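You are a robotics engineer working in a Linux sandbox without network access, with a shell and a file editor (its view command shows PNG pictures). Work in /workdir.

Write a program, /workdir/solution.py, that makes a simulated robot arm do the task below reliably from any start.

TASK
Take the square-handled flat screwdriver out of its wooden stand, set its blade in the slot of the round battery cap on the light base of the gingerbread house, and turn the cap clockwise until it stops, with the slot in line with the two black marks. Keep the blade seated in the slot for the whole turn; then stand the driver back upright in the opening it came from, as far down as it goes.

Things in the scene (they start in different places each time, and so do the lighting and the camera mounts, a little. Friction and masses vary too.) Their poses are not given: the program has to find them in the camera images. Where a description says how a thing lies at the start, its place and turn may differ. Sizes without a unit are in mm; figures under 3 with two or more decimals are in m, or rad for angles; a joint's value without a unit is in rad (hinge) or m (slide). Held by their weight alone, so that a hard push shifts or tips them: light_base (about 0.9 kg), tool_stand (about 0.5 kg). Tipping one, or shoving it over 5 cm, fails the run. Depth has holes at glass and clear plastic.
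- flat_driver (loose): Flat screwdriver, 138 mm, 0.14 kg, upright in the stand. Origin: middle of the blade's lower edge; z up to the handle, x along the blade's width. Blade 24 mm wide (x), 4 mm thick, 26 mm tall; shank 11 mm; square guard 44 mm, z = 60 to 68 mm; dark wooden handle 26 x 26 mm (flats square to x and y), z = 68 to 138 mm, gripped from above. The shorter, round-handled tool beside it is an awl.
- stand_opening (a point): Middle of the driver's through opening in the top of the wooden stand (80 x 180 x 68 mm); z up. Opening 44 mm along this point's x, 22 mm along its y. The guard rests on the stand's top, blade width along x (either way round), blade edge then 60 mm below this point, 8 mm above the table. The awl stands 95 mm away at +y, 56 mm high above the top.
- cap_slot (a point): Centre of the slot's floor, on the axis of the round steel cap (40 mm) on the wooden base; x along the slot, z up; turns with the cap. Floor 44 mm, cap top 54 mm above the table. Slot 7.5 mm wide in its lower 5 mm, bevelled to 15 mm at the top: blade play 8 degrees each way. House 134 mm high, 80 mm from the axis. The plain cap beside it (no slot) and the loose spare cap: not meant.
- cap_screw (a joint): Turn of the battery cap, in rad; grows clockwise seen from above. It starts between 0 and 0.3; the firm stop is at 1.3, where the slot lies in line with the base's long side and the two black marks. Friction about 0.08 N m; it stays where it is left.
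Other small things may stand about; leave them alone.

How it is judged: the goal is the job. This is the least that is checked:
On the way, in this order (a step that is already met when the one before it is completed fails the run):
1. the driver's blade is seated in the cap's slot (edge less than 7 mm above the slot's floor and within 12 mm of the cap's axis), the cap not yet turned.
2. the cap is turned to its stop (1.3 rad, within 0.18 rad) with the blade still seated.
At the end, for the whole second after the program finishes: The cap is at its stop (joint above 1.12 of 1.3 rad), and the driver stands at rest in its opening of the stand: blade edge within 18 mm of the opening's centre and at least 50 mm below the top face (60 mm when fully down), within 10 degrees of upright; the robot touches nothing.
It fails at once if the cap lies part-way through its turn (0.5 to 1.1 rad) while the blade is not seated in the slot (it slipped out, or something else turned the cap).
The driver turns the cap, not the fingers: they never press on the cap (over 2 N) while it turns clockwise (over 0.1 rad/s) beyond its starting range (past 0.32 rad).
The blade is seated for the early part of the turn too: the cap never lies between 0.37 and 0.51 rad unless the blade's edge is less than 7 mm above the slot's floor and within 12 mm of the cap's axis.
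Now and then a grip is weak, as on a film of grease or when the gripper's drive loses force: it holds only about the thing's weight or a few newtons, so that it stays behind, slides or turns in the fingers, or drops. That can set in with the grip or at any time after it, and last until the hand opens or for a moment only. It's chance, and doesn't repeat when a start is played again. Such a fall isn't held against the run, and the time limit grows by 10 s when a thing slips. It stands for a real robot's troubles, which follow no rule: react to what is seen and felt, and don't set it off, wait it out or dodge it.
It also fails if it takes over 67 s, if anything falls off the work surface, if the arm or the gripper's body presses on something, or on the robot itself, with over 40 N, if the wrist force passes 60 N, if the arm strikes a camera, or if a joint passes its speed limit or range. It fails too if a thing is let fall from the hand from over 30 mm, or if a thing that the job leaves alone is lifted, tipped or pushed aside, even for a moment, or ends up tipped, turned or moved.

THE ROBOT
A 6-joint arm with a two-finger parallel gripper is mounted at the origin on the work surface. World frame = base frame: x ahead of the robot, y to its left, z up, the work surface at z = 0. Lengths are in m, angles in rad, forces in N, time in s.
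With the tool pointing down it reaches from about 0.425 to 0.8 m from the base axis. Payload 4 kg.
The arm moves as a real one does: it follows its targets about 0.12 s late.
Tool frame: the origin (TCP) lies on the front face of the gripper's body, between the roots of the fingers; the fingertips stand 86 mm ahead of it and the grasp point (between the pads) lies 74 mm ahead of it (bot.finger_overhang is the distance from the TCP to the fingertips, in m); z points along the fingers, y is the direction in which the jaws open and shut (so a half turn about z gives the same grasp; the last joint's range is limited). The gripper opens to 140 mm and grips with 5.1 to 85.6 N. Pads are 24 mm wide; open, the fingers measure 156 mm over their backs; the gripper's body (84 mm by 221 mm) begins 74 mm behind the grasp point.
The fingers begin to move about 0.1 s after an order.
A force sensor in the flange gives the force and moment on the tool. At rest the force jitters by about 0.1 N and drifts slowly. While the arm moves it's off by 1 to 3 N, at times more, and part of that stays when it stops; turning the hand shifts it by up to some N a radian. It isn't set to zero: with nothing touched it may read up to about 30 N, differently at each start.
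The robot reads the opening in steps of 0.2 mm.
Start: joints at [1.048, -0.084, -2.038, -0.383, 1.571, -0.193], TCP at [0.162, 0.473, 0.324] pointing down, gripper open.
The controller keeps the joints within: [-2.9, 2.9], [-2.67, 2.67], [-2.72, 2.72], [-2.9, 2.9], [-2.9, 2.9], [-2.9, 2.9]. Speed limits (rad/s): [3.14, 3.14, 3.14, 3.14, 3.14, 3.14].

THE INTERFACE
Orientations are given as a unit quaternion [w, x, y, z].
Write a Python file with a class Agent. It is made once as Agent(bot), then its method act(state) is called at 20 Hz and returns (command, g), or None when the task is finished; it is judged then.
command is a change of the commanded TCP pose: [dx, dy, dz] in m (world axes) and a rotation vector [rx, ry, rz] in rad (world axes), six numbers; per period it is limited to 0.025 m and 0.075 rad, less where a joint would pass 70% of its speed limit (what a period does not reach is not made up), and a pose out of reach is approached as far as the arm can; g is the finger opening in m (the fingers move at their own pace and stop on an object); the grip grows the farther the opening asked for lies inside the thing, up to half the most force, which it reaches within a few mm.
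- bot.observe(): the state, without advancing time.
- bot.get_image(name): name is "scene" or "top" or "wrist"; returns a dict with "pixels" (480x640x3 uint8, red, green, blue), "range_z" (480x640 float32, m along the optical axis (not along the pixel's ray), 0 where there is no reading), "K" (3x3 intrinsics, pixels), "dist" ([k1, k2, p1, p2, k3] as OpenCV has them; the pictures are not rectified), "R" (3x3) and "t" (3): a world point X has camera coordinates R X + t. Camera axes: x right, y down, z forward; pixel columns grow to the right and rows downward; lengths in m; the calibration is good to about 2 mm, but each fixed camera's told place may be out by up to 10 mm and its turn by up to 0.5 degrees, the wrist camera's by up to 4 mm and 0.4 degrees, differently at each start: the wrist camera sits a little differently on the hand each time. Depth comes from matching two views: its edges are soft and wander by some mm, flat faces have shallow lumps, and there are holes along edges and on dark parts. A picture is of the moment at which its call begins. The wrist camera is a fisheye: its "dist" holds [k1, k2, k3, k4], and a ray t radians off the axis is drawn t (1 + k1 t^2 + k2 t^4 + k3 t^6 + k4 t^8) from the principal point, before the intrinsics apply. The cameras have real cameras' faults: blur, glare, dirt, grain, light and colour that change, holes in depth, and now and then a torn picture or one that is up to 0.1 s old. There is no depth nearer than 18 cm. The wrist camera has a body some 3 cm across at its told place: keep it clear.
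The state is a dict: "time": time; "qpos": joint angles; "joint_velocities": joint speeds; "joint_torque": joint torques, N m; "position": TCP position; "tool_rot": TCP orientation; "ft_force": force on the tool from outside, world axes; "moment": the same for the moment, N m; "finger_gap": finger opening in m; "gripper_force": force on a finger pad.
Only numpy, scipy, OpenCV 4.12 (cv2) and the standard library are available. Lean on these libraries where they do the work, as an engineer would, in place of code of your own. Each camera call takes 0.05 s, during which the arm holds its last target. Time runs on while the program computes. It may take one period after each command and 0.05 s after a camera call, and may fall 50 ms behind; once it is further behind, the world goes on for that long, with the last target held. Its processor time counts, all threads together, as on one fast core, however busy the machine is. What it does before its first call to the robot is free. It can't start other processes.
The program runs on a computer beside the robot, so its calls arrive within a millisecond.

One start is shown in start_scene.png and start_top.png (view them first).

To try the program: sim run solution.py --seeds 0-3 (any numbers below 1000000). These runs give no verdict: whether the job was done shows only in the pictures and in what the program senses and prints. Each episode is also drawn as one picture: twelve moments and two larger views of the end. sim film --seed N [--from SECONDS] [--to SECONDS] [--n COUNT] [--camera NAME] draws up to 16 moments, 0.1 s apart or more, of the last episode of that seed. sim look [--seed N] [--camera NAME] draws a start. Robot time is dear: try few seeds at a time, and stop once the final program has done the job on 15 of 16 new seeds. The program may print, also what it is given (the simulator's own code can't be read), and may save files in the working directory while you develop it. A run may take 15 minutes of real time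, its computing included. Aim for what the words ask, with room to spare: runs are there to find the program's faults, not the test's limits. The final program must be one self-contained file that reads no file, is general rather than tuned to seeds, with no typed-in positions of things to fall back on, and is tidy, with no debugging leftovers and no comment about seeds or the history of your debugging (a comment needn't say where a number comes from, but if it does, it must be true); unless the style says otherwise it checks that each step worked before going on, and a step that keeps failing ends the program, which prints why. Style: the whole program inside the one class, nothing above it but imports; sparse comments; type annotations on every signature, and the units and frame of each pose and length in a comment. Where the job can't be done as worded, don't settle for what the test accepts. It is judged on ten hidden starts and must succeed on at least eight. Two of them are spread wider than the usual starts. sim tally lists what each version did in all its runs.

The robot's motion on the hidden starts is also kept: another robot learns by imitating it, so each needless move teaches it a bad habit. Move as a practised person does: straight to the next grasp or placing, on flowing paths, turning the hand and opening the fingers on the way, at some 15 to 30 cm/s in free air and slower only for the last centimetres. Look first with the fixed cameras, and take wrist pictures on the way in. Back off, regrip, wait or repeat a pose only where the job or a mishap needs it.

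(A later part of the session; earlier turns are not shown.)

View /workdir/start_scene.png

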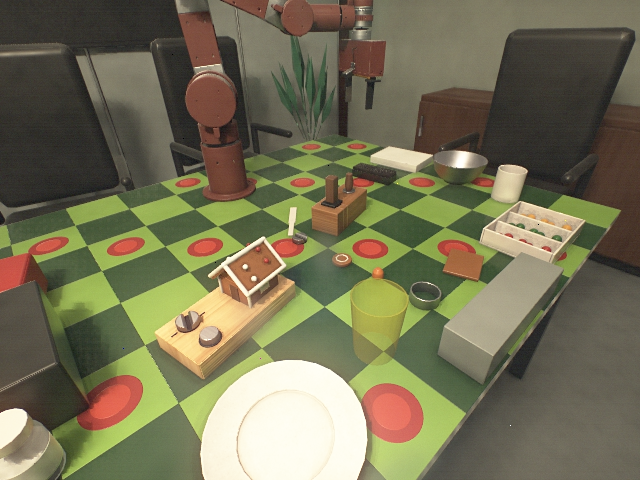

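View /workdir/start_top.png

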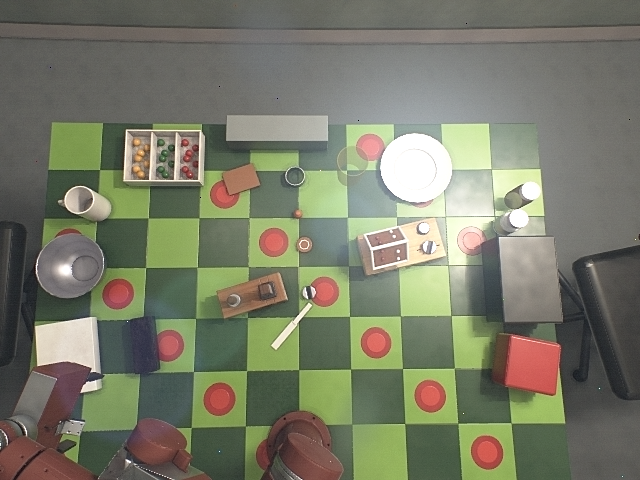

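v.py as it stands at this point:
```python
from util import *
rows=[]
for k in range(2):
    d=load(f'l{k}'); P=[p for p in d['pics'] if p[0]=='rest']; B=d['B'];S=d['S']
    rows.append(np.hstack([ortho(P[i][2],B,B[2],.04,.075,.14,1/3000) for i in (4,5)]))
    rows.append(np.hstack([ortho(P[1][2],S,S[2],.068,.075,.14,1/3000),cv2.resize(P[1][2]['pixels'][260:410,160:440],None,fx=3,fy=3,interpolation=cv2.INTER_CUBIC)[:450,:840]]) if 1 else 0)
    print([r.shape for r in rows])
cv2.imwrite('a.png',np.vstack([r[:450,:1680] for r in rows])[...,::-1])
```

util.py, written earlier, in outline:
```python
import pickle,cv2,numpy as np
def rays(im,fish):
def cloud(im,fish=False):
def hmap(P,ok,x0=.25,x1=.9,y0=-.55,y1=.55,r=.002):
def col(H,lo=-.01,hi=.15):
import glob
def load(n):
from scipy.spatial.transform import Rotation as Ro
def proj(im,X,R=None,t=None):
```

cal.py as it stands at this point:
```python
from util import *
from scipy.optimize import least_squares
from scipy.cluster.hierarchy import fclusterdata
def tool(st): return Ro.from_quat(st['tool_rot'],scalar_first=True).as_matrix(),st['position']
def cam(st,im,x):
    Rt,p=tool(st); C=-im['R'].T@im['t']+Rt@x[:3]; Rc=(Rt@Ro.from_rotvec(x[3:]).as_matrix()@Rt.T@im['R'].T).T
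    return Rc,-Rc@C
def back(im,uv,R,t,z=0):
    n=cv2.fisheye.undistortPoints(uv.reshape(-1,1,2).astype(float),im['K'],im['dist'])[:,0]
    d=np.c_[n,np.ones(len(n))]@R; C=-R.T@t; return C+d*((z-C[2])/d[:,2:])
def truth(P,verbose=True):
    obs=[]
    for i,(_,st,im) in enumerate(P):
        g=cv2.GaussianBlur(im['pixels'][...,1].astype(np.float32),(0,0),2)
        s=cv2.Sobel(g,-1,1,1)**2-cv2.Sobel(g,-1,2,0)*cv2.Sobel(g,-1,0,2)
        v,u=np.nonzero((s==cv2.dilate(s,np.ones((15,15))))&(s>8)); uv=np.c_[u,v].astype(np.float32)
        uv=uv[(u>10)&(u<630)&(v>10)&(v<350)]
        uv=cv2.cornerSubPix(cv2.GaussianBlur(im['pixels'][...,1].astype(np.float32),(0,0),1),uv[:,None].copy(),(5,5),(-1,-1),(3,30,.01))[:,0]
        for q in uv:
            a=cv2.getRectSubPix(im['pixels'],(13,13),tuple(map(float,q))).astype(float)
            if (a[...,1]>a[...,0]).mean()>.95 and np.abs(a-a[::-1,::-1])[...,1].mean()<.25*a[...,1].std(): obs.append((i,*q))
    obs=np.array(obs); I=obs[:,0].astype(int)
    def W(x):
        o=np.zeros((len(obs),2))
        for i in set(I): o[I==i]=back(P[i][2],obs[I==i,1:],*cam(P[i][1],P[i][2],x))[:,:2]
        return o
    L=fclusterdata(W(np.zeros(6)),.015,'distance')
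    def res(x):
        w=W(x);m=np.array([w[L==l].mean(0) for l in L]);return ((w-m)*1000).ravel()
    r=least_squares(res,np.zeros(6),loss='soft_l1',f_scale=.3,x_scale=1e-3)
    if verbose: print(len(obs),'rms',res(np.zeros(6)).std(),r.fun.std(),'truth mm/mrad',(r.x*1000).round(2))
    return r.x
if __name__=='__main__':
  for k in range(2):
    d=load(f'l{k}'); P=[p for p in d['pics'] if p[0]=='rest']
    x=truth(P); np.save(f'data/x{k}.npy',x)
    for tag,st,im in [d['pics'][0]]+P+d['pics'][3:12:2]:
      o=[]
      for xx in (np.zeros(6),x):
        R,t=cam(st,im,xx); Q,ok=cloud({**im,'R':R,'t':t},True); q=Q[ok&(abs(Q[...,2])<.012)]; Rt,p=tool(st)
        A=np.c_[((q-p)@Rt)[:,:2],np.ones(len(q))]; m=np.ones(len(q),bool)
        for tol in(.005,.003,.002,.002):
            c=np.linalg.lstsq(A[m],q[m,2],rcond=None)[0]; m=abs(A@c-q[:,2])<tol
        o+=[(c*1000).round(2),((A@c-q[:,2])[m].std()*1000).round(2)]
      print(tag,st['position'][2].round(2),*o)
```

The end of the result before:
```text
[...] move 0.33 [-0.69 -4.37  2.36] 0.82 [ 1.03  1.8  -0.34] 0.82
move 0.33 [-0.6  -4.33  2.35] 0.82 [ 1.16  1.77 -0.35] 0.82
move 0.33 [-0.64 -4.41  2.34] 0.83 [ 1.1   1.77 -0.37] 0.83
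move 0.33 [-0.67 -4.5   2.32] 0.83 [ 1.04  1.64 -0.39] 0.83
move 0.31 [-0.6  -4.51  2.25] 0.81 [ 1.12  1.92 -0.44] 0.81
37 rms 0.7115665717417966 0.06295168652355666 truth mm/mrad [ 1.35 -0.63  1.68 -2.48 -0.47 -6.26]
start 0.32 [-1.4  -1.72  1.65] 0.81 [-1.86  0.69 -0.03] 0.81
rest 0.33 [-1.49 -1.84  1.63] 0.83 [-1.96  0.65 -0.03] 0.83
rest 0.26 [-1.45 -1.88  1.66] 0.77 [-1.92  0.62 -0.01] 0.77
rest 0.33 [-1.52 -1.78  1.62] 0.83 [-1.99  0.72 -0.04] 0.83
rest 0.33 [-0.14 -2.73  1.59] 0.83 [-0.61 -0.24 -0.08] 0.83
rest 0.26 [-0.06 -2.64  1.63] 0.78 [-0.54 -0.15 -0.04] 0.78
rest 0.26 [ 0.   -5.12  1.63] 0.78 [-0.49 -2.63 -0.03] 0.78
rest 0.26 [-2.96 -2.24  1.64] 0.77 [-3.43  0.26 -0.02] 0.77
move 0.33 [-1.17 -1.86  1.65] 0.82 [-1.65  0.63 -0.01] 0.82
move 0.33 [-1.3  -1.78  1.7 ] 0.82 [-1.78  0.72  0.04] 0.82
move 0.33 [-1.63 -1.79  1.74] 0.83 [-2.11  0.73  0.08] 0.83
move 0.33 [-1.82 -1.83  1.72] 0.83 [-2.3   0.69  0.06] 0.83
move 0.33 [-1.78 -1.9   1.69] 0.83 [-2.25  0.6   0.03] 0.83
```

```bash
cd /workdir; sed -i 's|return ((w-m)\*1000).ravel()|return np.r_[((w-m)*1000).ravel(),x[5]*50]|' cal.py; python3 cal.py | grep truth; cat > v.py <<'E'
from cal import *
rows=[]
for k in range(2):
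    d=load(f'l{k}'); x=np.load(f'data/x{k}.npy'); P=[p for p in d['pics'] if p[0]=='rest']
    for _,st,im in (d['pics'][0],P[0]):
        R,t=cam(st,im,x);Rt,p=tool(st);g=st['finger_gap']/2;r=[]
        for s in(-1,1):
            i,j=np.mgrid[.02:-.02:-1e-4,.055:.095:1e-4][:,:400,:400]
            for X in (np.stack([i,0*i+s*g,j],-1),np.stack([0*i+.012,s*(g+i+.01),j],-1)):
                o=cv2.remap(im['pixels'],proj(im,X@Rt.T+p,R,t).astype(np.float32),None,cv2.INTER_CUBIC)
                o=(255*(o/255.)**.6).astype(np.uint8)
                o[::50,::4]=255;o[::4,::50]=255; r.append(o)
        rows.append(np.hstack(r))
cv2.imwrite('a.png',np.vstack(rows)[...,::-1])
E
python3 v.py
```

View /workdir/a.png

```text
20 rms 1.1529629865451425 0.09974303901158438 truth mm/mrad [ 2.56 -2.13  2.4  -6.11  1.67 -0.01]
37 rms 0.706806875702339 0.07204246021862235 truth mm/mrad [ 1.35 -0.63  1.68 -2.49 -0.47 -6.23]
```

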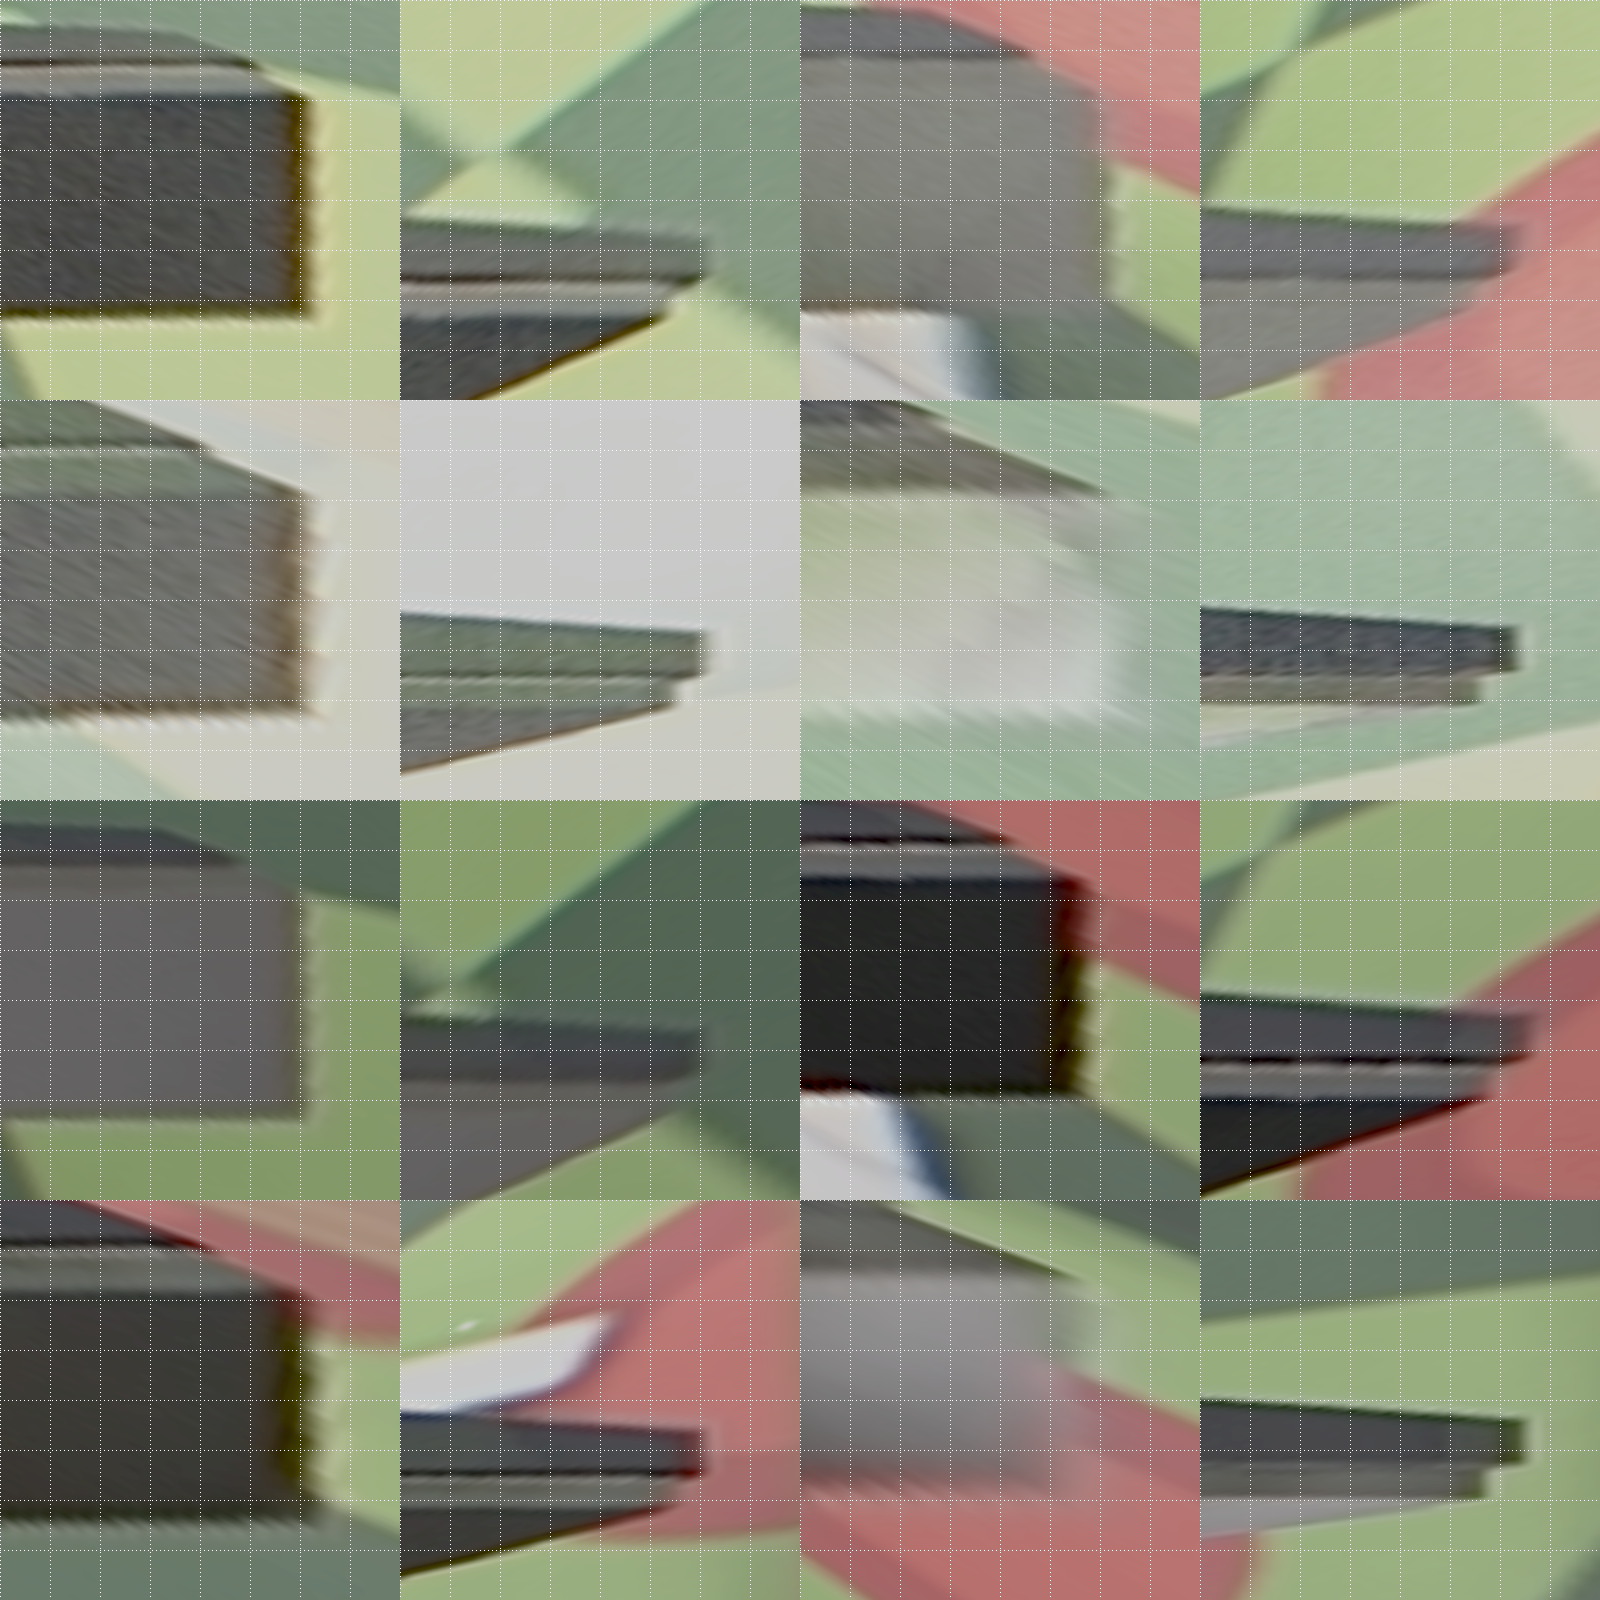

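```bash
cd /workdir; cat > percept.py <<'E'
import cv2
import numpy as np
from scipy.spatial.transform import Rotation


class Agent:
    def __init__(self, bot):
        cv2.setNumThreads(1)
        self.bot = bot
        self.mount = np.zeros(6)
        self.edges = self._edge_models()

    @staticmethod
    def _line(a, b, facing=(0, 0, 0), step=2.0):
        a, b = np.array(a, float), np.array(b, float)
        length = np.linalg.norm(b - a)
        n = max(2, round(length / step))
        points = a + np.outer((np.arange(n) + 0.5) / n, b - a)
        return np.hstack([points / 1000, np.tile(np.r_[(b - a) / length, facing], (n, 1))])

    def _outline(self, corners, z, step, lower=False):
        rows = []
        for a, b in zip(corners[:-1], corners[1:]):
            outward = (b[1] - a[1], a[0] - b[0], 0) if lower else (0, 0, 0)
            rows.append(self._line((*a, z), (*b, z), outward, step))
        return np.vstack(rows)

    def _edge_models(self):
        def box(x0, x1, y0, y1):
            return [(x0, y0), (x1, y0), (x1, y1), (x0, y1), (x0, y0)]

        def ring(x, y, r):
            return [(x + r * np.cos(a), y + r * np.sin(a)) for a in np.linspace(0, 2 * np.pi, 25)]

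        line, outline = self._line, self._outline
        signs = (-1, 1)
        guard, handle = box(-22, 22, -22, 22), box(-13, 13, -13, 13)
        block = box(-40, 40, -45, 135)
        board = [(-35, 70), (-35, -45), (85, -45), (85, 70)]
        return {
            "finger": np.vstack([
                line((-10, 0, 85.7), (10, 0, 85.7), step=1), line((-11, 0, 58), (-11, 0, 84)),
                line((12, 7.1, 85), (12, 9.1, 50)), line((12, 3.3, 86), (12, 6.5, 86), step=0.4)]),
            "stand": np.vstack([outline(block, 68, 4), outline(block, 0, 8, True),
                                outline(ring(0, 95, 17), 71, 4)]),
            "driver": np.vstack(
                [outline(guard, 68, 3), outline(guard, 60, 3, True), outline(handle, 138, 1.5)]
                + [line((13 * i, 13 * j, 72), (13 * i, 13 * j, 134), (i, j, 0), 6) for i in signs for j in signs]),
            "board": np.vstack([outline(board, 40, 4), outline(board, 0, 8, True),
                                outline(ring(57, 0, 18), 40, 4, True), outline(ring(57, 0, 16), 53, 4)]),
            "cap": np.vstack(
                [outline(ring(0, 0, 20), 54, 3), outline(ring(0, 0, 20), 41, 3, True)]
                + [line((1.2 * i, 24 * j, 40), (1.2 * i, 34 * j, 40), step=1) for i in signs for j in signs]
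                + [line((-0.5, 34.7 * j, 40), (0.5, 34.7 * j, 40), step=0.3) for j in signs]),
            "slot": np.vstack([line((-17, 7.5 * j, 54), (17, 7.5 * j, 54), step=1) for j in signs]),
        }

    @staticmethod
    def _moved(edges, rot, shift):
        out = (edges.reshape(-1, 3) @ rot.T).reshape(-1, 9)
        out[:, :3] += shift
        return out

    def _placed(self, edges, pose, z=0.0):
        c, s = np.cos(pose[2]), np.sin(pose[2])
        return self._moved(edges, np.array([[c, -s, 0], [s, c, 0], [0, 0, 1]]), (pose[0], pose[1], z))

    @staticmethod
    def _project(view, points):
        local = (points - view["eye"]) @ view["R"].T
        radius = np.hypot(local[:, 0], local[:, 1]) + 1e-12
        angle = np.arctan2(radius, local[:, 2])
        drawn = angle * np.polyval(np.r_[view["dist"][::-1], 1], angle ** 2)
        return local[:, :2] * (drawn / radius)[:, None] * np.diag(view["K"])[:2] + view["K"][:2, 2]

    @staticmethod
    def _cloud(view, stride):
        v, u = np.nonzero(view["range_z"][::stride, ::stride])
        pixels = stride * np.c_[u, v].astype(np.float32)[:, None]
        undistort = cv2.fisheye.undistortPoints if len(view["dist"]) == 4 else cv2.undistortPoints
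        rays = np.c_[undistort(pixels, view["K"], view["dist"])[:, 0], np.ones(len(u))]
        return rays * view["range_z"][v * stride, u * stride, None] @ view["R"] + view["eye"]

    def _table_error(self, view):
        points = self._cloud(view, 8)
        points = points[(abs(points[:, 2]) < 0.025) & (np.linalg.norm(points - view["eye"], axis=1) < 1.5)]
        basis = np.c_[points[:, :2] - view["eye"][:2], np.ones(len(points))]
        keep = np.ones(len(points), bool)
        for _ in range(6):
            plane = np.linalg.lstsq(basis[keep], points[keep, 2], rcond=None)[0]
            miss = abs(basis @ plane - points[:, 2])
            keep = miss < 3 * np.median(miss[keep])
        return np.array([-plane[1], plane[0], 0.0]), -plane[2]

    def _wrist_view(self, state, view):
        view = dict(view)
        hand = Rotation.from_quat(np.roll(state["tool_rot"], -1)).as_matrix()
        view.update(hand=hand, tcp=state["position"], gap=state["finger_gap"],
                    eye=-view["R"].T @ view["t"] + hand @ self.mount[:3],
                    R=view["R"] @ Rotation.from_rotvec(hand @ self.mount[3:]).as_matrix().T)
        return view

    def _hand_mask(self, view, holding):
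        half = view["gap"] / 2
        boxes = [((-0.013, 0.013), (s * (half - 0.001), s * (half + 0.013)), (0.02, 0.088)) for s in (-1, 1)]
        if holding:
            boxes += [((-0.024, 0.024), (-0.024, 0.024), (0.09, 0.101)), ((-0.013, 0.013), (-0.004, 0.004), (0.1, 0.161))]
        free = np.zeros((480, 640), np.uint8)
        free[2:355, 2:-2] = 1
        for box in boxes:
            corners = np.stack(np.meshgrid(*box), -1).reshape(-1, 3) @ view["hand"].T + view["tcp"]
            cv2.fillConvexPoly(free, cv2.convexHull(self._project(view, corners).astype(np.int32)), 0)
        return free

    @staticmethod
    def _edge_tensor(view, sigma):
        if sigma not in view:
            tone = cv2.LUT(view["pixels"], np.log(np.arange(256, dtype=np.float32) + 25))
            tone = cv2.GaussianBlur(tone, (0, 0), sigma)
            gx, gy = (cv2.Sobel(tone, -1, i, 1 - i, scale=sigma / 8) for i in (1, 0))
            total = np.ones((1, 3), np.float32)
            tensor = cv2.merge([cv2.transform(gx * gx - gy * gy, total), cv2.transform(2 * gx * gy, total)])
            view[sigma] = tensor * view["free"][..., None]
        return view[sigma]

    def _align(self, view, model, guess, span):
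        best, span = np.array(guess, float), np.array(span, float)
        for sigma, pitch in ((2.0, 2.5), (0.9, 0.8), (0.9, 0.25)):
            edges = model(best)
            seen = np.einsum("ij,ij->i", edges[:, 6:], view["eye"] - edges[:, :3]) >= 0
            edges = edges[seen]
            uv = self._project(view, edges[:, :3])
            along = self._project(view, edges[:, :3] + 1e-4 * edges[:, 3:6]) - uv
            double = 2 * np.arctan2(along[:, 1], along[:, 0]) + np.pi
            slope = np.array([(self._project(view, model(best + d)[seen, :3]) - uv) / 1e-4
                              for d in 1e-4 * np.eye(len(best))])
            step = pitch / np.percentile(np.linalg.norm(slope, axis=2), 75, axis=1)
            axes = [s * np.arange(-n, n + 1) for s, n in zip(step, np.ceil(span / step))]
            grid = np.stack(np.meshgrid(*axes), -1).reshape(-1, len(best))
            where = (grid.astype(np.float32) @ slope.reshape(len(best), -1).astype(np.float32)).reshape(len(grid), -1, 2)
            found = cv2.remap(self._edge_tensor(view, sigma), where + uv.astype(np.float32), None, cv2.INTER_LINEAR)
            across = found[..., 0] * np.cos(double).astype(np.float32) + found[..., 1] * np.sin(double).astype(np.float32)
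            strength = np.sqrt(np.maximum(across, 0))
            score = (strength / (strength + 0.08)).mean(1)
            best, span = best + grid[score.argmax()], np.minimum(span, step)
        return best, float(score.max())

    def _calibrate(self, view):
        turn, lift = self._table_error(view)
        hand = view["hand"]
        error = np.r_[hand.T @ (0, 0, lift), hand.T @ turn]
        view = dict(view, eye=view["eye"] + (0, 0, lift), R=view["R"] @ Rotation.from_rotvec(turn).as_matrix().T,
                    free=np.ones((480, 640), np.uint8))
        one = self._moved(self.edges["finger"], np.eye(3), (0, view["gap"] / 2, 0))
        both = np.vstack([one, self._moved(one, np.diag([1, -1, 1]), 0)])
        pose, score = self._align(view, lambda p: self._moved(self._placed(both, p), hand, view["tcp"]),
                                  (0, 0, 0), (0.005, 0.005, 0.012))
        eye = hand.T @ (view["eye"] - view["tcp"])
        error[:2] -= pose[:2] + pose[2] * np.array([-eye[1], eye[0]])
        error[5] -= pose[2]
        return self.mount + error, score
E
cat > v.py <<'E'
from util import *
import percept,time
np.set_printoptions(linewidth=200,suppress=True,precision=2)
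for k in range(2):
    d=load(f'l{k}'); a=percept.Agent(None); print('truth',np.load(f'data/x{k}.npy')*1000)
    for tag,st,im in d['pics'][:14]:
        t=time.process_time(); m,s=a._calibrate(a._wrist_view(st,im)); print(tag,round(st['finger_gap'],3),m*1000,round(s,2),round(time.process_time()-t,3))
for k in range(12):
    d=pickle.load(open(f'data/s{k}.pkl','rb'));m,s=a._calibrate(a._wrist_view(d['st'],d['wrist'])); print(k,m*1000,round(s,2))
E
OMP_NUM_THREADS=1 python3 v.py
```

```text
truth [ 2.56 -2.13  2.4  -6.11  1.67 -0.01]
start 0.14 [ 2.82 -1.55  2.21 -4.19  0.81  3.58] 0.73 0.169
move 0.105 [ 3.32 -1.7   2.22 -4.48  0.85  2.05] 0.68 0.09
move 0.07 [ 2.7  -1.73  2.29 -4.31  0.54  3.3 ] 0.69 0.091
move 0.07 [ 2.67 -1.41  2.26 -4.32  0.81  6.07] 0.64 0.072
move 0.07 [ 2.68 -1.58  2.27 -4.4   0.35  5.53] 0.78 0.067
move 0.07 [ 2.67 -1.3   2.28 -4.38  0.49  6.95] 0.74 0.065
move 0.07 [ 2.84 -1.34  2.26 -4.28  0.42  5.54] 0.81 0.06
move 0.07 [ 2.79 -1.52  2.21 -4.57  0.59  6.07] 0.79 0.068
move 0.07 [ 2.65 -1.09  2.22 -4.67  0.61  8.84] 0.73 0.065
move 0.07 [ 2.83 -1.66  2.21 -4.36  0.72  2.77] 0.73 0.06
rest 0.07 [ 2.71 -1.66  2.26 -4.44  0.6   2.77] 0.74 0.064
move 0.07 [ 2.79 -1.34  2.15 -4.37  0.71  5.52] 0.72 0.072
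rest 0.07 [ 2.87 -1.66  2.07 -4.42  0.43  2.77] 0.75 0.063
move 0.07 [ 2.64 -0.92  2.11 -4.38  0.75 10.28] 0.73 0.059
truth [ 1.35 -0.63  1.68 -2.49 -0.47 -6.23]
start 0.14 [ 0.5  -0.03  1.48 -1.76  1.4   3.21] 0.76 0.094
move 0.105 [ -2.83  -9.42   1.53  -1.69   1.53 -40.48] 0.48 0.087
move 0.07 [ 0.48  0.1   1.51 -1.93  1.37  6.08] 0.78 0.087
move 0.07 [ 0.46 -0.11  1.58 -1.87  1.3   3.29] 0.72 0.091
move 0.07 [ 0.52 -0.36  1.58 -1.87  1.02 -0.  ] 0.62 0.089
move 0.07 [ 0.38 -0.11  1.62 -1.71  1.48  3.33] 0.7 0.085
move 0.07 [ 0.34 -0.11  1.63 -1.76  1.58  3.29] 0.79 0.088
move 0.07 [ 0.34 -0.11  1.62 -1.78  1.76  3.28] 0.77 0.088
move 0.07 [ 0.31  0.06  1.61 -1.79  1.56  5.5 ] 0.74 0.089
move 0.07 [ 0.33 -0.03  1.56 -1.83  1.83  4.4 ] 0.66 0.085
move 0.07 [ 0.35 -0.15  1.56 -2.    1.74  2.75] 0.69 0.092
move 0.07 [ 0.36  0.17  1.52 -1.9   2.07  5.51] 0.75 0.088
move 0.07 [ 0.59  0.42  1.52 -1.92  1.59  8.84] 0.71 0.087
move 0.07 [ 0.43  0.1   1.52 -1.86  1.93  6.05] 0.73 0.086
0 [ 2.82 -1.55  2.25 -4.29  0.98  3.58] 0.73
1 [ 4.1   0.   -1.33  4.69 -0.56 -1.7 ] 0.69
2 [ 2.42  2.94 -0.02 -0.12  1.4   3.55] 0.83
3 [ 0.5  -0.03  1.53 -1.86  1.35  3.21] 0.76
4 [-0.08  0.13 -2.75  0.01  1.48  3.56] 0.83
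5 [-2.09 -0.61 -0.77  2.07 -0.3  -0.03] 0.74
6 [0.66 1.92 0.66 2.78 3.49 5.09] 0.78
7 [ 0.95 -1.1   2.71 -0.99  1.58  3.52] 0.85
8 [ 1.77  1.87  1.33  4.72  0.78 -1.67] 0.8
9 [ 1.34 -0.97  2.86  2.72 -4.62  3.48] 0.69
10 [ 3.38  2.5  -2.18 -2.05 -0.61  3.3 ] 0.85
11 [ 4.07 -0.01 -1.63  7.13  0.46  1.54] 0.86
```

```bash
cd /workdir; python3 - <<'E'
s=open('percept.py').read()
i=s.index("        pose, score = self._align(view, lambda p: self._moved(self._placed(both")
s=s[:i]+'''        shift, score = self._align(view, lambda p: self._moved(both, hand, view["tcp"] + hand[:, :2] @ p),
                                   (0, 0), (0.006, 0.006))
        error[:2] -= shift
        return self.mount + error, score

    def _fit_stand(self, view, guess, reach):
        stand, driver = self.edges["stand"], self._moved(self.edges["driver"], np.eye(3), (0, 0, 0.008))
        both = np.vstack([stand, driver])
        rough, _ = self._align(view, lambda p: self._placed(both, p), guess, (reach, reach, 0.06))
        opening, s1 = self._align(view, lambda p: self._placed(stand, p), rough, (0.007, 0.007, 0.03))
        tool, s2 = self._align(view, lambda p: self._placed(driver, p), opening, (0.009, 0.009, 0.2))
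        return opening, tool, s1, s2

    def _fit_cap(self, view, guess, reach):
        board, cap, slot = (self.edges[name] for name in ("board", "cap", "slot"))
        both = np.vstack([board, cap])
        base, s1 = self._align(view, lambda p: self._placed(both, p), guess, (reach, reach, 0.06))
        angle, _ = self._align(view, lambda p: self._placed(slot, (*base[:2], p[0])), [base[2] + np.pi / 2 + 0.65], [0.8])
        pose, s2 = self._align(view, lambda p: np.vstack([self._placed(cap, (*p[:2], base[2])), self._placed(slot, p)]),
                               (*base[:2], angle[0]), (0.002, 0.002, 0.06))
        return base, pose, s1, s2
'''
open('percept.py','w').write(s)
E
cat >> util.py <<'E'
def overlay(a,view,edges,half=(90,130),z=3):
    uv=a._project(view,edges[np.einsum("ij,ij->i", edges[:, 6:], view["eye"] - edges[:, :3]) >= 0][:,:3]); c=np.clip(uv.mean(0).astype(int),half[::-1],(640-half[1],480-half[0]))
    o=cv2.resize(view['pixels'][c[1]-half[0]:c[1]+half[0],c[0]-half[1]:c[0]+half[1]],None,fx=z,fy=z,interpolation=cv2.INTER_CUBIC)
    for q in (uv-(c[0]-half[1],c[1]-half[0])+.5)*z-.5: cv2.circle(o,(int(round(q[0])),int(round(q[1]))),1,(0,255,255),-1)
    return o[...,::-1]
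def tile(ims,n):
    ims=list(ims)+[0*ims[0]]*(-len(ims)%n); return np.vstack([np.hstack(ims[i:i+n]) for i in range(0,len(ims),n)])
E
cat > v.py <<'E'
from util import *
import percept,time
np.set_printoptions(linewidth=200,suppress=True,precision=1)
ims=[]
for k in range(2):
    d=load(f'l{k}'); a=percept.Agent(None); S=d['S'];B=d['B']
    a.mount,_=a._calibrate(a._wrist_view(*d['pics'][0][1:]))
    at=lambda S,x,y:np.r_[S[:2]+Ro.from_euler('z',S[2]).apply([x,y,0])[:2],S[2]]
    s0=at(S,0,-.045);c0=at(B,-.025,-.075)
    T=np.array([l[0]['time'] for l in d['log']]);V=np.gradient(np.array([l[0]['position'] for l in d['log']]),T,axis=0)
    for tag,st,im in d['pics']:
        v=a._wrist_view(st,im); v['free']=a._hand_mask(v,False); t=time.process_time(); vel=V[np.abs(T-st['time']).argmin()]*1000
        if np.linalg.norm(st['position'][:2]-s0[:2])<.13:
            o,dr,s1,s2=a._fit_stand(v,s0,.018); print('S',tag,st['position'][2].round(2),vel,(o-s0)*1000,(dr-s0)*1000,round(s1,2),round(s2,2),round(time.process_time()-t,3))
            if tag=='rest' and st['position'][2]<.27: ims.append(overlay(a,v,np.vstack([a._placed(a.edges['stand'],o),a._placed(a.edges['driver'],dr,.008)])))
        elif np.linalg.norm(st['position'][:2]-c0[:2])<.13:
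            o,dr,s1,s2=a._fit_cap(v,c0,.018); print('C',tag,st['position'][2].round(2),vel,(o-c0)*1000,(dr-c0)*1000,round(s1,2),round(s2,2),round(time.process_time()-t,3))
            if tag=='rest' and st['position'][2]<.27: ims.append(overlay(a,v,np.vstack([a._placed(a.edges['board'],o),a._placed(a.edges['cap'],(*dr[:2],o[2])),a._placed(a.edges['slot'],dr)])))
cv2.imwrite('a.png',tile(ims,2))
E
OMP_NUM_THREADS=1 python3 v.py
```

View /workdir/a.png

```text
S move 0.33 [ 159.6 -105.8   -1.4] [ -5.7  -1.6 -20.1] [-4.7  3.3 30.2] 0.37 0.45 0.197
S move 0.33 [111.1 -73.6  -1.9] [ -6.2  -0.6 -21.9] [-2.7  0.6 53.7] 0.4 0.41 0.163
S move 0.33 [ 43.8 -28.4  -1.8] [ -6.   -0.2 -19.5] [-3.4  3.3 37.3] 0.4 0.44 0.156
S rest 0.33 [ 0.5 -1.  -0.7] [ -6.5   0.1 -14.9] [-3.9  2.9 27.9] 0.41 0.46 0.16
S move 0.31 [ -10.1   -3.6 -225.9] [ -6.1   0.1 -17.3] [-3.8  2.9 27.5] 0.37 0.43 0.173
S rest 0.26 [-2.8  0.  -5.1] [ -6.5   0.2 -14.7] [-3.1  3.  42. ] 0.32 0.46 0.174
S move 0.29 [ 13.6   3.7 226.4] [ -6.3   0.  -16.4] [-2.7  3.5 44.6] 0.36 0.4 0.183
S rest 0.33 [2.1 0.1 4.3] [ -6.3   0.3 -17. ] [-4.1  2.8 34.6] 0.41 0.45 0.183
S move 0.33 [ -2.7 -50.8  -1.6] [ -6.2  -0.1 -12.9] [-3.8  2.4 39.1] 0.4 0.44 0.146
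S move 0.33 [  -3.1 -117.     1.7] [ -6.3  -0.2 -19.5] [-2.6  1.6 65. ] 0.37 0.38 0.165
S move 0.33 [  -5.1 -168.7    1.7] [ -5.9  -1.1 -14.8] [-3.4  3.7 17.9] 0.34 0.41 0.163
C move 0.33 [  -7.1 -175.9   -4.4] [-1.7 -2.8  4.3] [  -1.5   -2.5 2877.1] 0.41 0.38 0.114
C move 0.33 [  -4.7 -122.    -3.4] [-1.3 -2.2  3.5] [  -1.3   -2.2 2860.2] 0.54 0.55 0.119
C move 0.33 [ -2.2 -55.6  -2.3] [-1.  -1.9  7. ] [  -1.    -1.9 2868.9] 0.6 0.6 0.128
C rest 0.33 [-0.2 -0.7 -0.1] [-1.  -1.7  3.5] [  -1.    -1.7 2868. ] 0.59 0.6 0.119
C move 0.31 [  -9.1    6.3 -227.9] [-0.9 -1.7  0. ] [  -0.9   -1.7 2870.8] 0.59 0.6 0.119
C rest 0.26 [-1.5  2.4 -5.1] [-1.1 -1.9  2.9] [  -1.1   -1.7 2867.1] 0.58 0.59 0.14
C move 0.26 [-0.   0.5 -0.4] [-1.1 -1.7  0. ] [  -1.1   -1.7 2864.3] 0.55 0.55 0.139
C move 0.26 [ 0.1  0.4 -0.4] [-1.2 -2.1 -1.2] [  -1.    -2.1 2860.2] 0.57 0.59 0.146
C move 0.26 [0.2 0.2 0.1] [-1.2 -2.1  0. ] [  -1.    -2.3 2862.7] 0.56 0.59 0.149
C move 0.26 [ 0.1 -0.   0.1] [-1.2 -2.1 -3.1] [  -1.2   -2.5 2861.6] 0.56 0.59 0.137
C rest 0.26 [ 0.1 -0.1  0.2] [-1.1 -2.5  0. ] [  -1.1   -2.7 2865.9] 0.56 0.62 0.125
C move 0.26 [-0.  -0.3 -0. ] [-1.  -2.1 -3.1] [  -1.    -2.5 2862.8] 0.56 0.61 0.12
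C move 0.26 [0.1 0.1 0.2] [-1.  -2.1  0.6] [  -1.    -2.7 2865.5] 0.56 0.6 0.133
C move 0.26 [ 0.  -0.1  0. ] [-1.  -2.1  3.6] [  -1.    -2.5 2868.1] 0.57 0.59 0.121
C move 0.26 [-0.3 -0.2 -0.4] [-0.8 -1.9  3. ] [  -0.8   -2.3 2864.2] 0.57 0.58 0.15
C move 0.26 [-0.1 -0.1 -0.3] [-1.  -1.7  3.5] [  -0.8   -2.1 2866.4] 0.59 0.59 0.145
C move 0.26 [-0.2 -0.2 -0. ] [-1.1 -1.7  6.1] [  -1.1   -1.7 2869.9] 0.55 0.56 0.137
C move 0.26 [-0.2 -0.1 -0.2] [-1.1 -1.4  9.8] [  -0.9   -1.4 2872.5] 0.51 0.5 0.143
C move 0.26 [-0.2 -0.3  0. ] [-1.1 -1.3 11.8] [  -1.3   -1.4 2874.3] 0.54 0.53 0.142
C move 0.26 [-0.1 -0.2  0.1] [-1.3 -1.4 16.2] [  -1.3   -1.4 2860.9] 0.56 0.56 0.146
C move 0.26 [-0.2 -0.1 -0.2] [-1.5 -1.3 13.5] [  -1.3   -1.5 2861.1] 0.58 0.6 0.141
C move 0.26 [-0.1 -0.  -0.3] [-1.5 -1.5 10.7] [  -1.5   -1.5 2872.5] 0.57 0.59 0.145
C rest 0.26 [-0.  -0.2  0.4] [-1.5 -1.5 13.7] [  -1.5   -1.5 2874.9] 0.59 0.62 0.131
S move 0.33 [  58.2 -154.2   -2. ] [-0.9  8.4  4.4] [ -5.9   4.1 -16.7] 0.54 0.37 0.176
S move 0.33 [  43.3 -116.3   -2.1] [-0.2  8.4 15.1] [-2.6 11.3  8.1] 0.5 0.41 0.148
S move 0.33 [ 26.  -70.3  -2.2] [-0.1  9.9  6.8] [-4.  10.5 24.5] 0.47 0.45 0.174
S rest 0.33 [-0.1 -0.8 -0.5] [ 0.4 10.2  9.9] [-4.9  9.8 -7.9] 0.48 0.43 0.164
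S move 0.31 [  -8.4    5.4 -221.1] [-0.9  6.7 20.2] [ -1.6   9.  -14.8] 0.37 0.37 0.179
S rest 0.26 [-1.5  2.  -3.3] [-0.6  9.7 16.4] [-2.7  9.3  9.1] 0.4 0.46 0.183
S move 0.29 [ 11.4  -7.9 221.8] [-0.3  9.4 21. ] [-4.   9.6  3.7] 0.41 0.41 0.164
S rest 0.33 [ 1.6 -0.7  3.3] [ 0.4 10.  10.5] [-4.6  9.7  1.5] 0.48 0.44 0.175
S move 0.33 [14.4 59.8  0.2] [ 0.  10.1  7.4] [-4.6 10.7 27.1] 0.47 0.43 0.179
S move 0.33 [ 33.4 137.4   0.8] [-0.4 10.2  8.4] [-3.4 11.6  2.3] 0.46 0.39 0.166
S move 0.33 [ 46.2 191.    0.8] [-0.5 10.6 11. ] [-6.5  5.1 80. ] 0.48 0.34 0.172
C move 0.33 [ 43.4 179.3  -2.2] [ -3.8   7.4 -25.2] [  -3.7    7.1 2693.8] 0.62 0.62 0.13
C move 0.33 [ 29.  120.4  -2.5] [ -4.3   7.4 -27.6] [  -4.2    7.6 2678.2] 0.69 0.67 0.134
C move 0.33 [ 9.  36.8 -1.5] [ -4.3   8.  -42. ] [  -4.2    8.5 2605.7] 0.71 0.67 0.124
C rest 0.33 [-0.2  0.6 -0.3] [ -4.6   7.3 -35. ] [  -4.5    7.5 2669.2] 0.73 0.7 0.122
C move 0.31 [ -10.2   -3.4 -225.5] [ -4.5   7.2 -32.8] [  -4.5    7.2 2673.4] 0.71 0.68 0.117
C rest 0.26 [-2.6  0.1 -4.6] [ -4.6   7.2 -31.2] [  -4.6    7.2 2669. ] 0.7 0.67 0.146
C move 0.26 [ 0.4 -0.5  0.8] [ -4.5   7.  -30.6] [  -4.5    7.2 2669.6] 0.7 0.67 0.152
C move 0.26 [ 0.2 -0.4  0.1] [ -4.5   7.3 -36.4] [  -4.5    7.3 2675.2] 0.67 0.67 0.147
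C move 0.26 [-0.1  0.4  0. ] [ -4.7   7.2 -28. ] [  -4.5    7.2 2672.4] 0.66 0.68 0.151
C move 0.26 [0.1 0.2 0.2] [ -4.4   7.2 -38. ] [  -4.6    7.4 2662.8] 0.64 0.69 0.136
C rest 0.26 [ 0.2 -0.1  0.1] [ -4.6   7.5 -34.7] [  -4.6    7.5 2666.6] 0.63 0.7 0.128
C move 0.26 [-0.1  0.3  0. ] [ -4.4   7.4 -20.9] [  -4.4    7.4 2680.3] 0.64 0.7 0.14
C move 0.26 [ 0.1 -0.1  0.1] [ -4.2   7.2 -33.9] [  -4.6    7.2 2666.8] 0.64 0.7 0.139
C move 0.26 [0.1 0.  0.1] [ -4.6   7.2 -33.3] [  -4.6    7.2 2667.6] 0.66 0.7 0.132
C move 0.26 [-0.  -0.1  0.1] [ -4.5   6.9 -29.6] [  -4.3    7.3 2669.3] 0.67 0.68 0.155
C move 0.26 [0.  0.1 0.1] [ -4.7   7.4 -28.9] [  -4.5    7.4 2670.6] 0.69 0.67 0.135
C move 0.26 [0.  0.2 0.3] [ -4.8   7.  -27.2] [  -4.6    7.2 2672.3] 0.69 0.67 0.144
C move 0.26 [-0.   0.1  0.1] [ -4.8   7.3 -26.6] [  -4.6    7.5 2673.2] 0.69 0.67 0.132
C move 0.26 [-0.1 -0.2 -0.1] [ -4.7   7.6 -26.7] [  -4.7    7.6 2674.6] 0.69 0.66 0.143
C move 0.26 [-0.  0. -0.] [ -4.9   7.4 -24.7] [  -5.     7.6 2665.1] 0.71 0.68 0.146
C move 0.26 [-0.  -0.1  0.1] [ -5.    7.5 -26.6] [  -5.     7.5 2675.3] 0.72 0.69 0.142
C move 0.26 [ 0.  -0.  -0.2] [ -4.8   7.4 -26.8] [  -4.8    7.4 2649.1] 0.72 0.7 0.138
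C rest 0.26 [-0.1 -0.   0.1] [ -5.    7.4 -26.9] [  -5.     7.6 2674. ] 0.73 0.7 0.141
```

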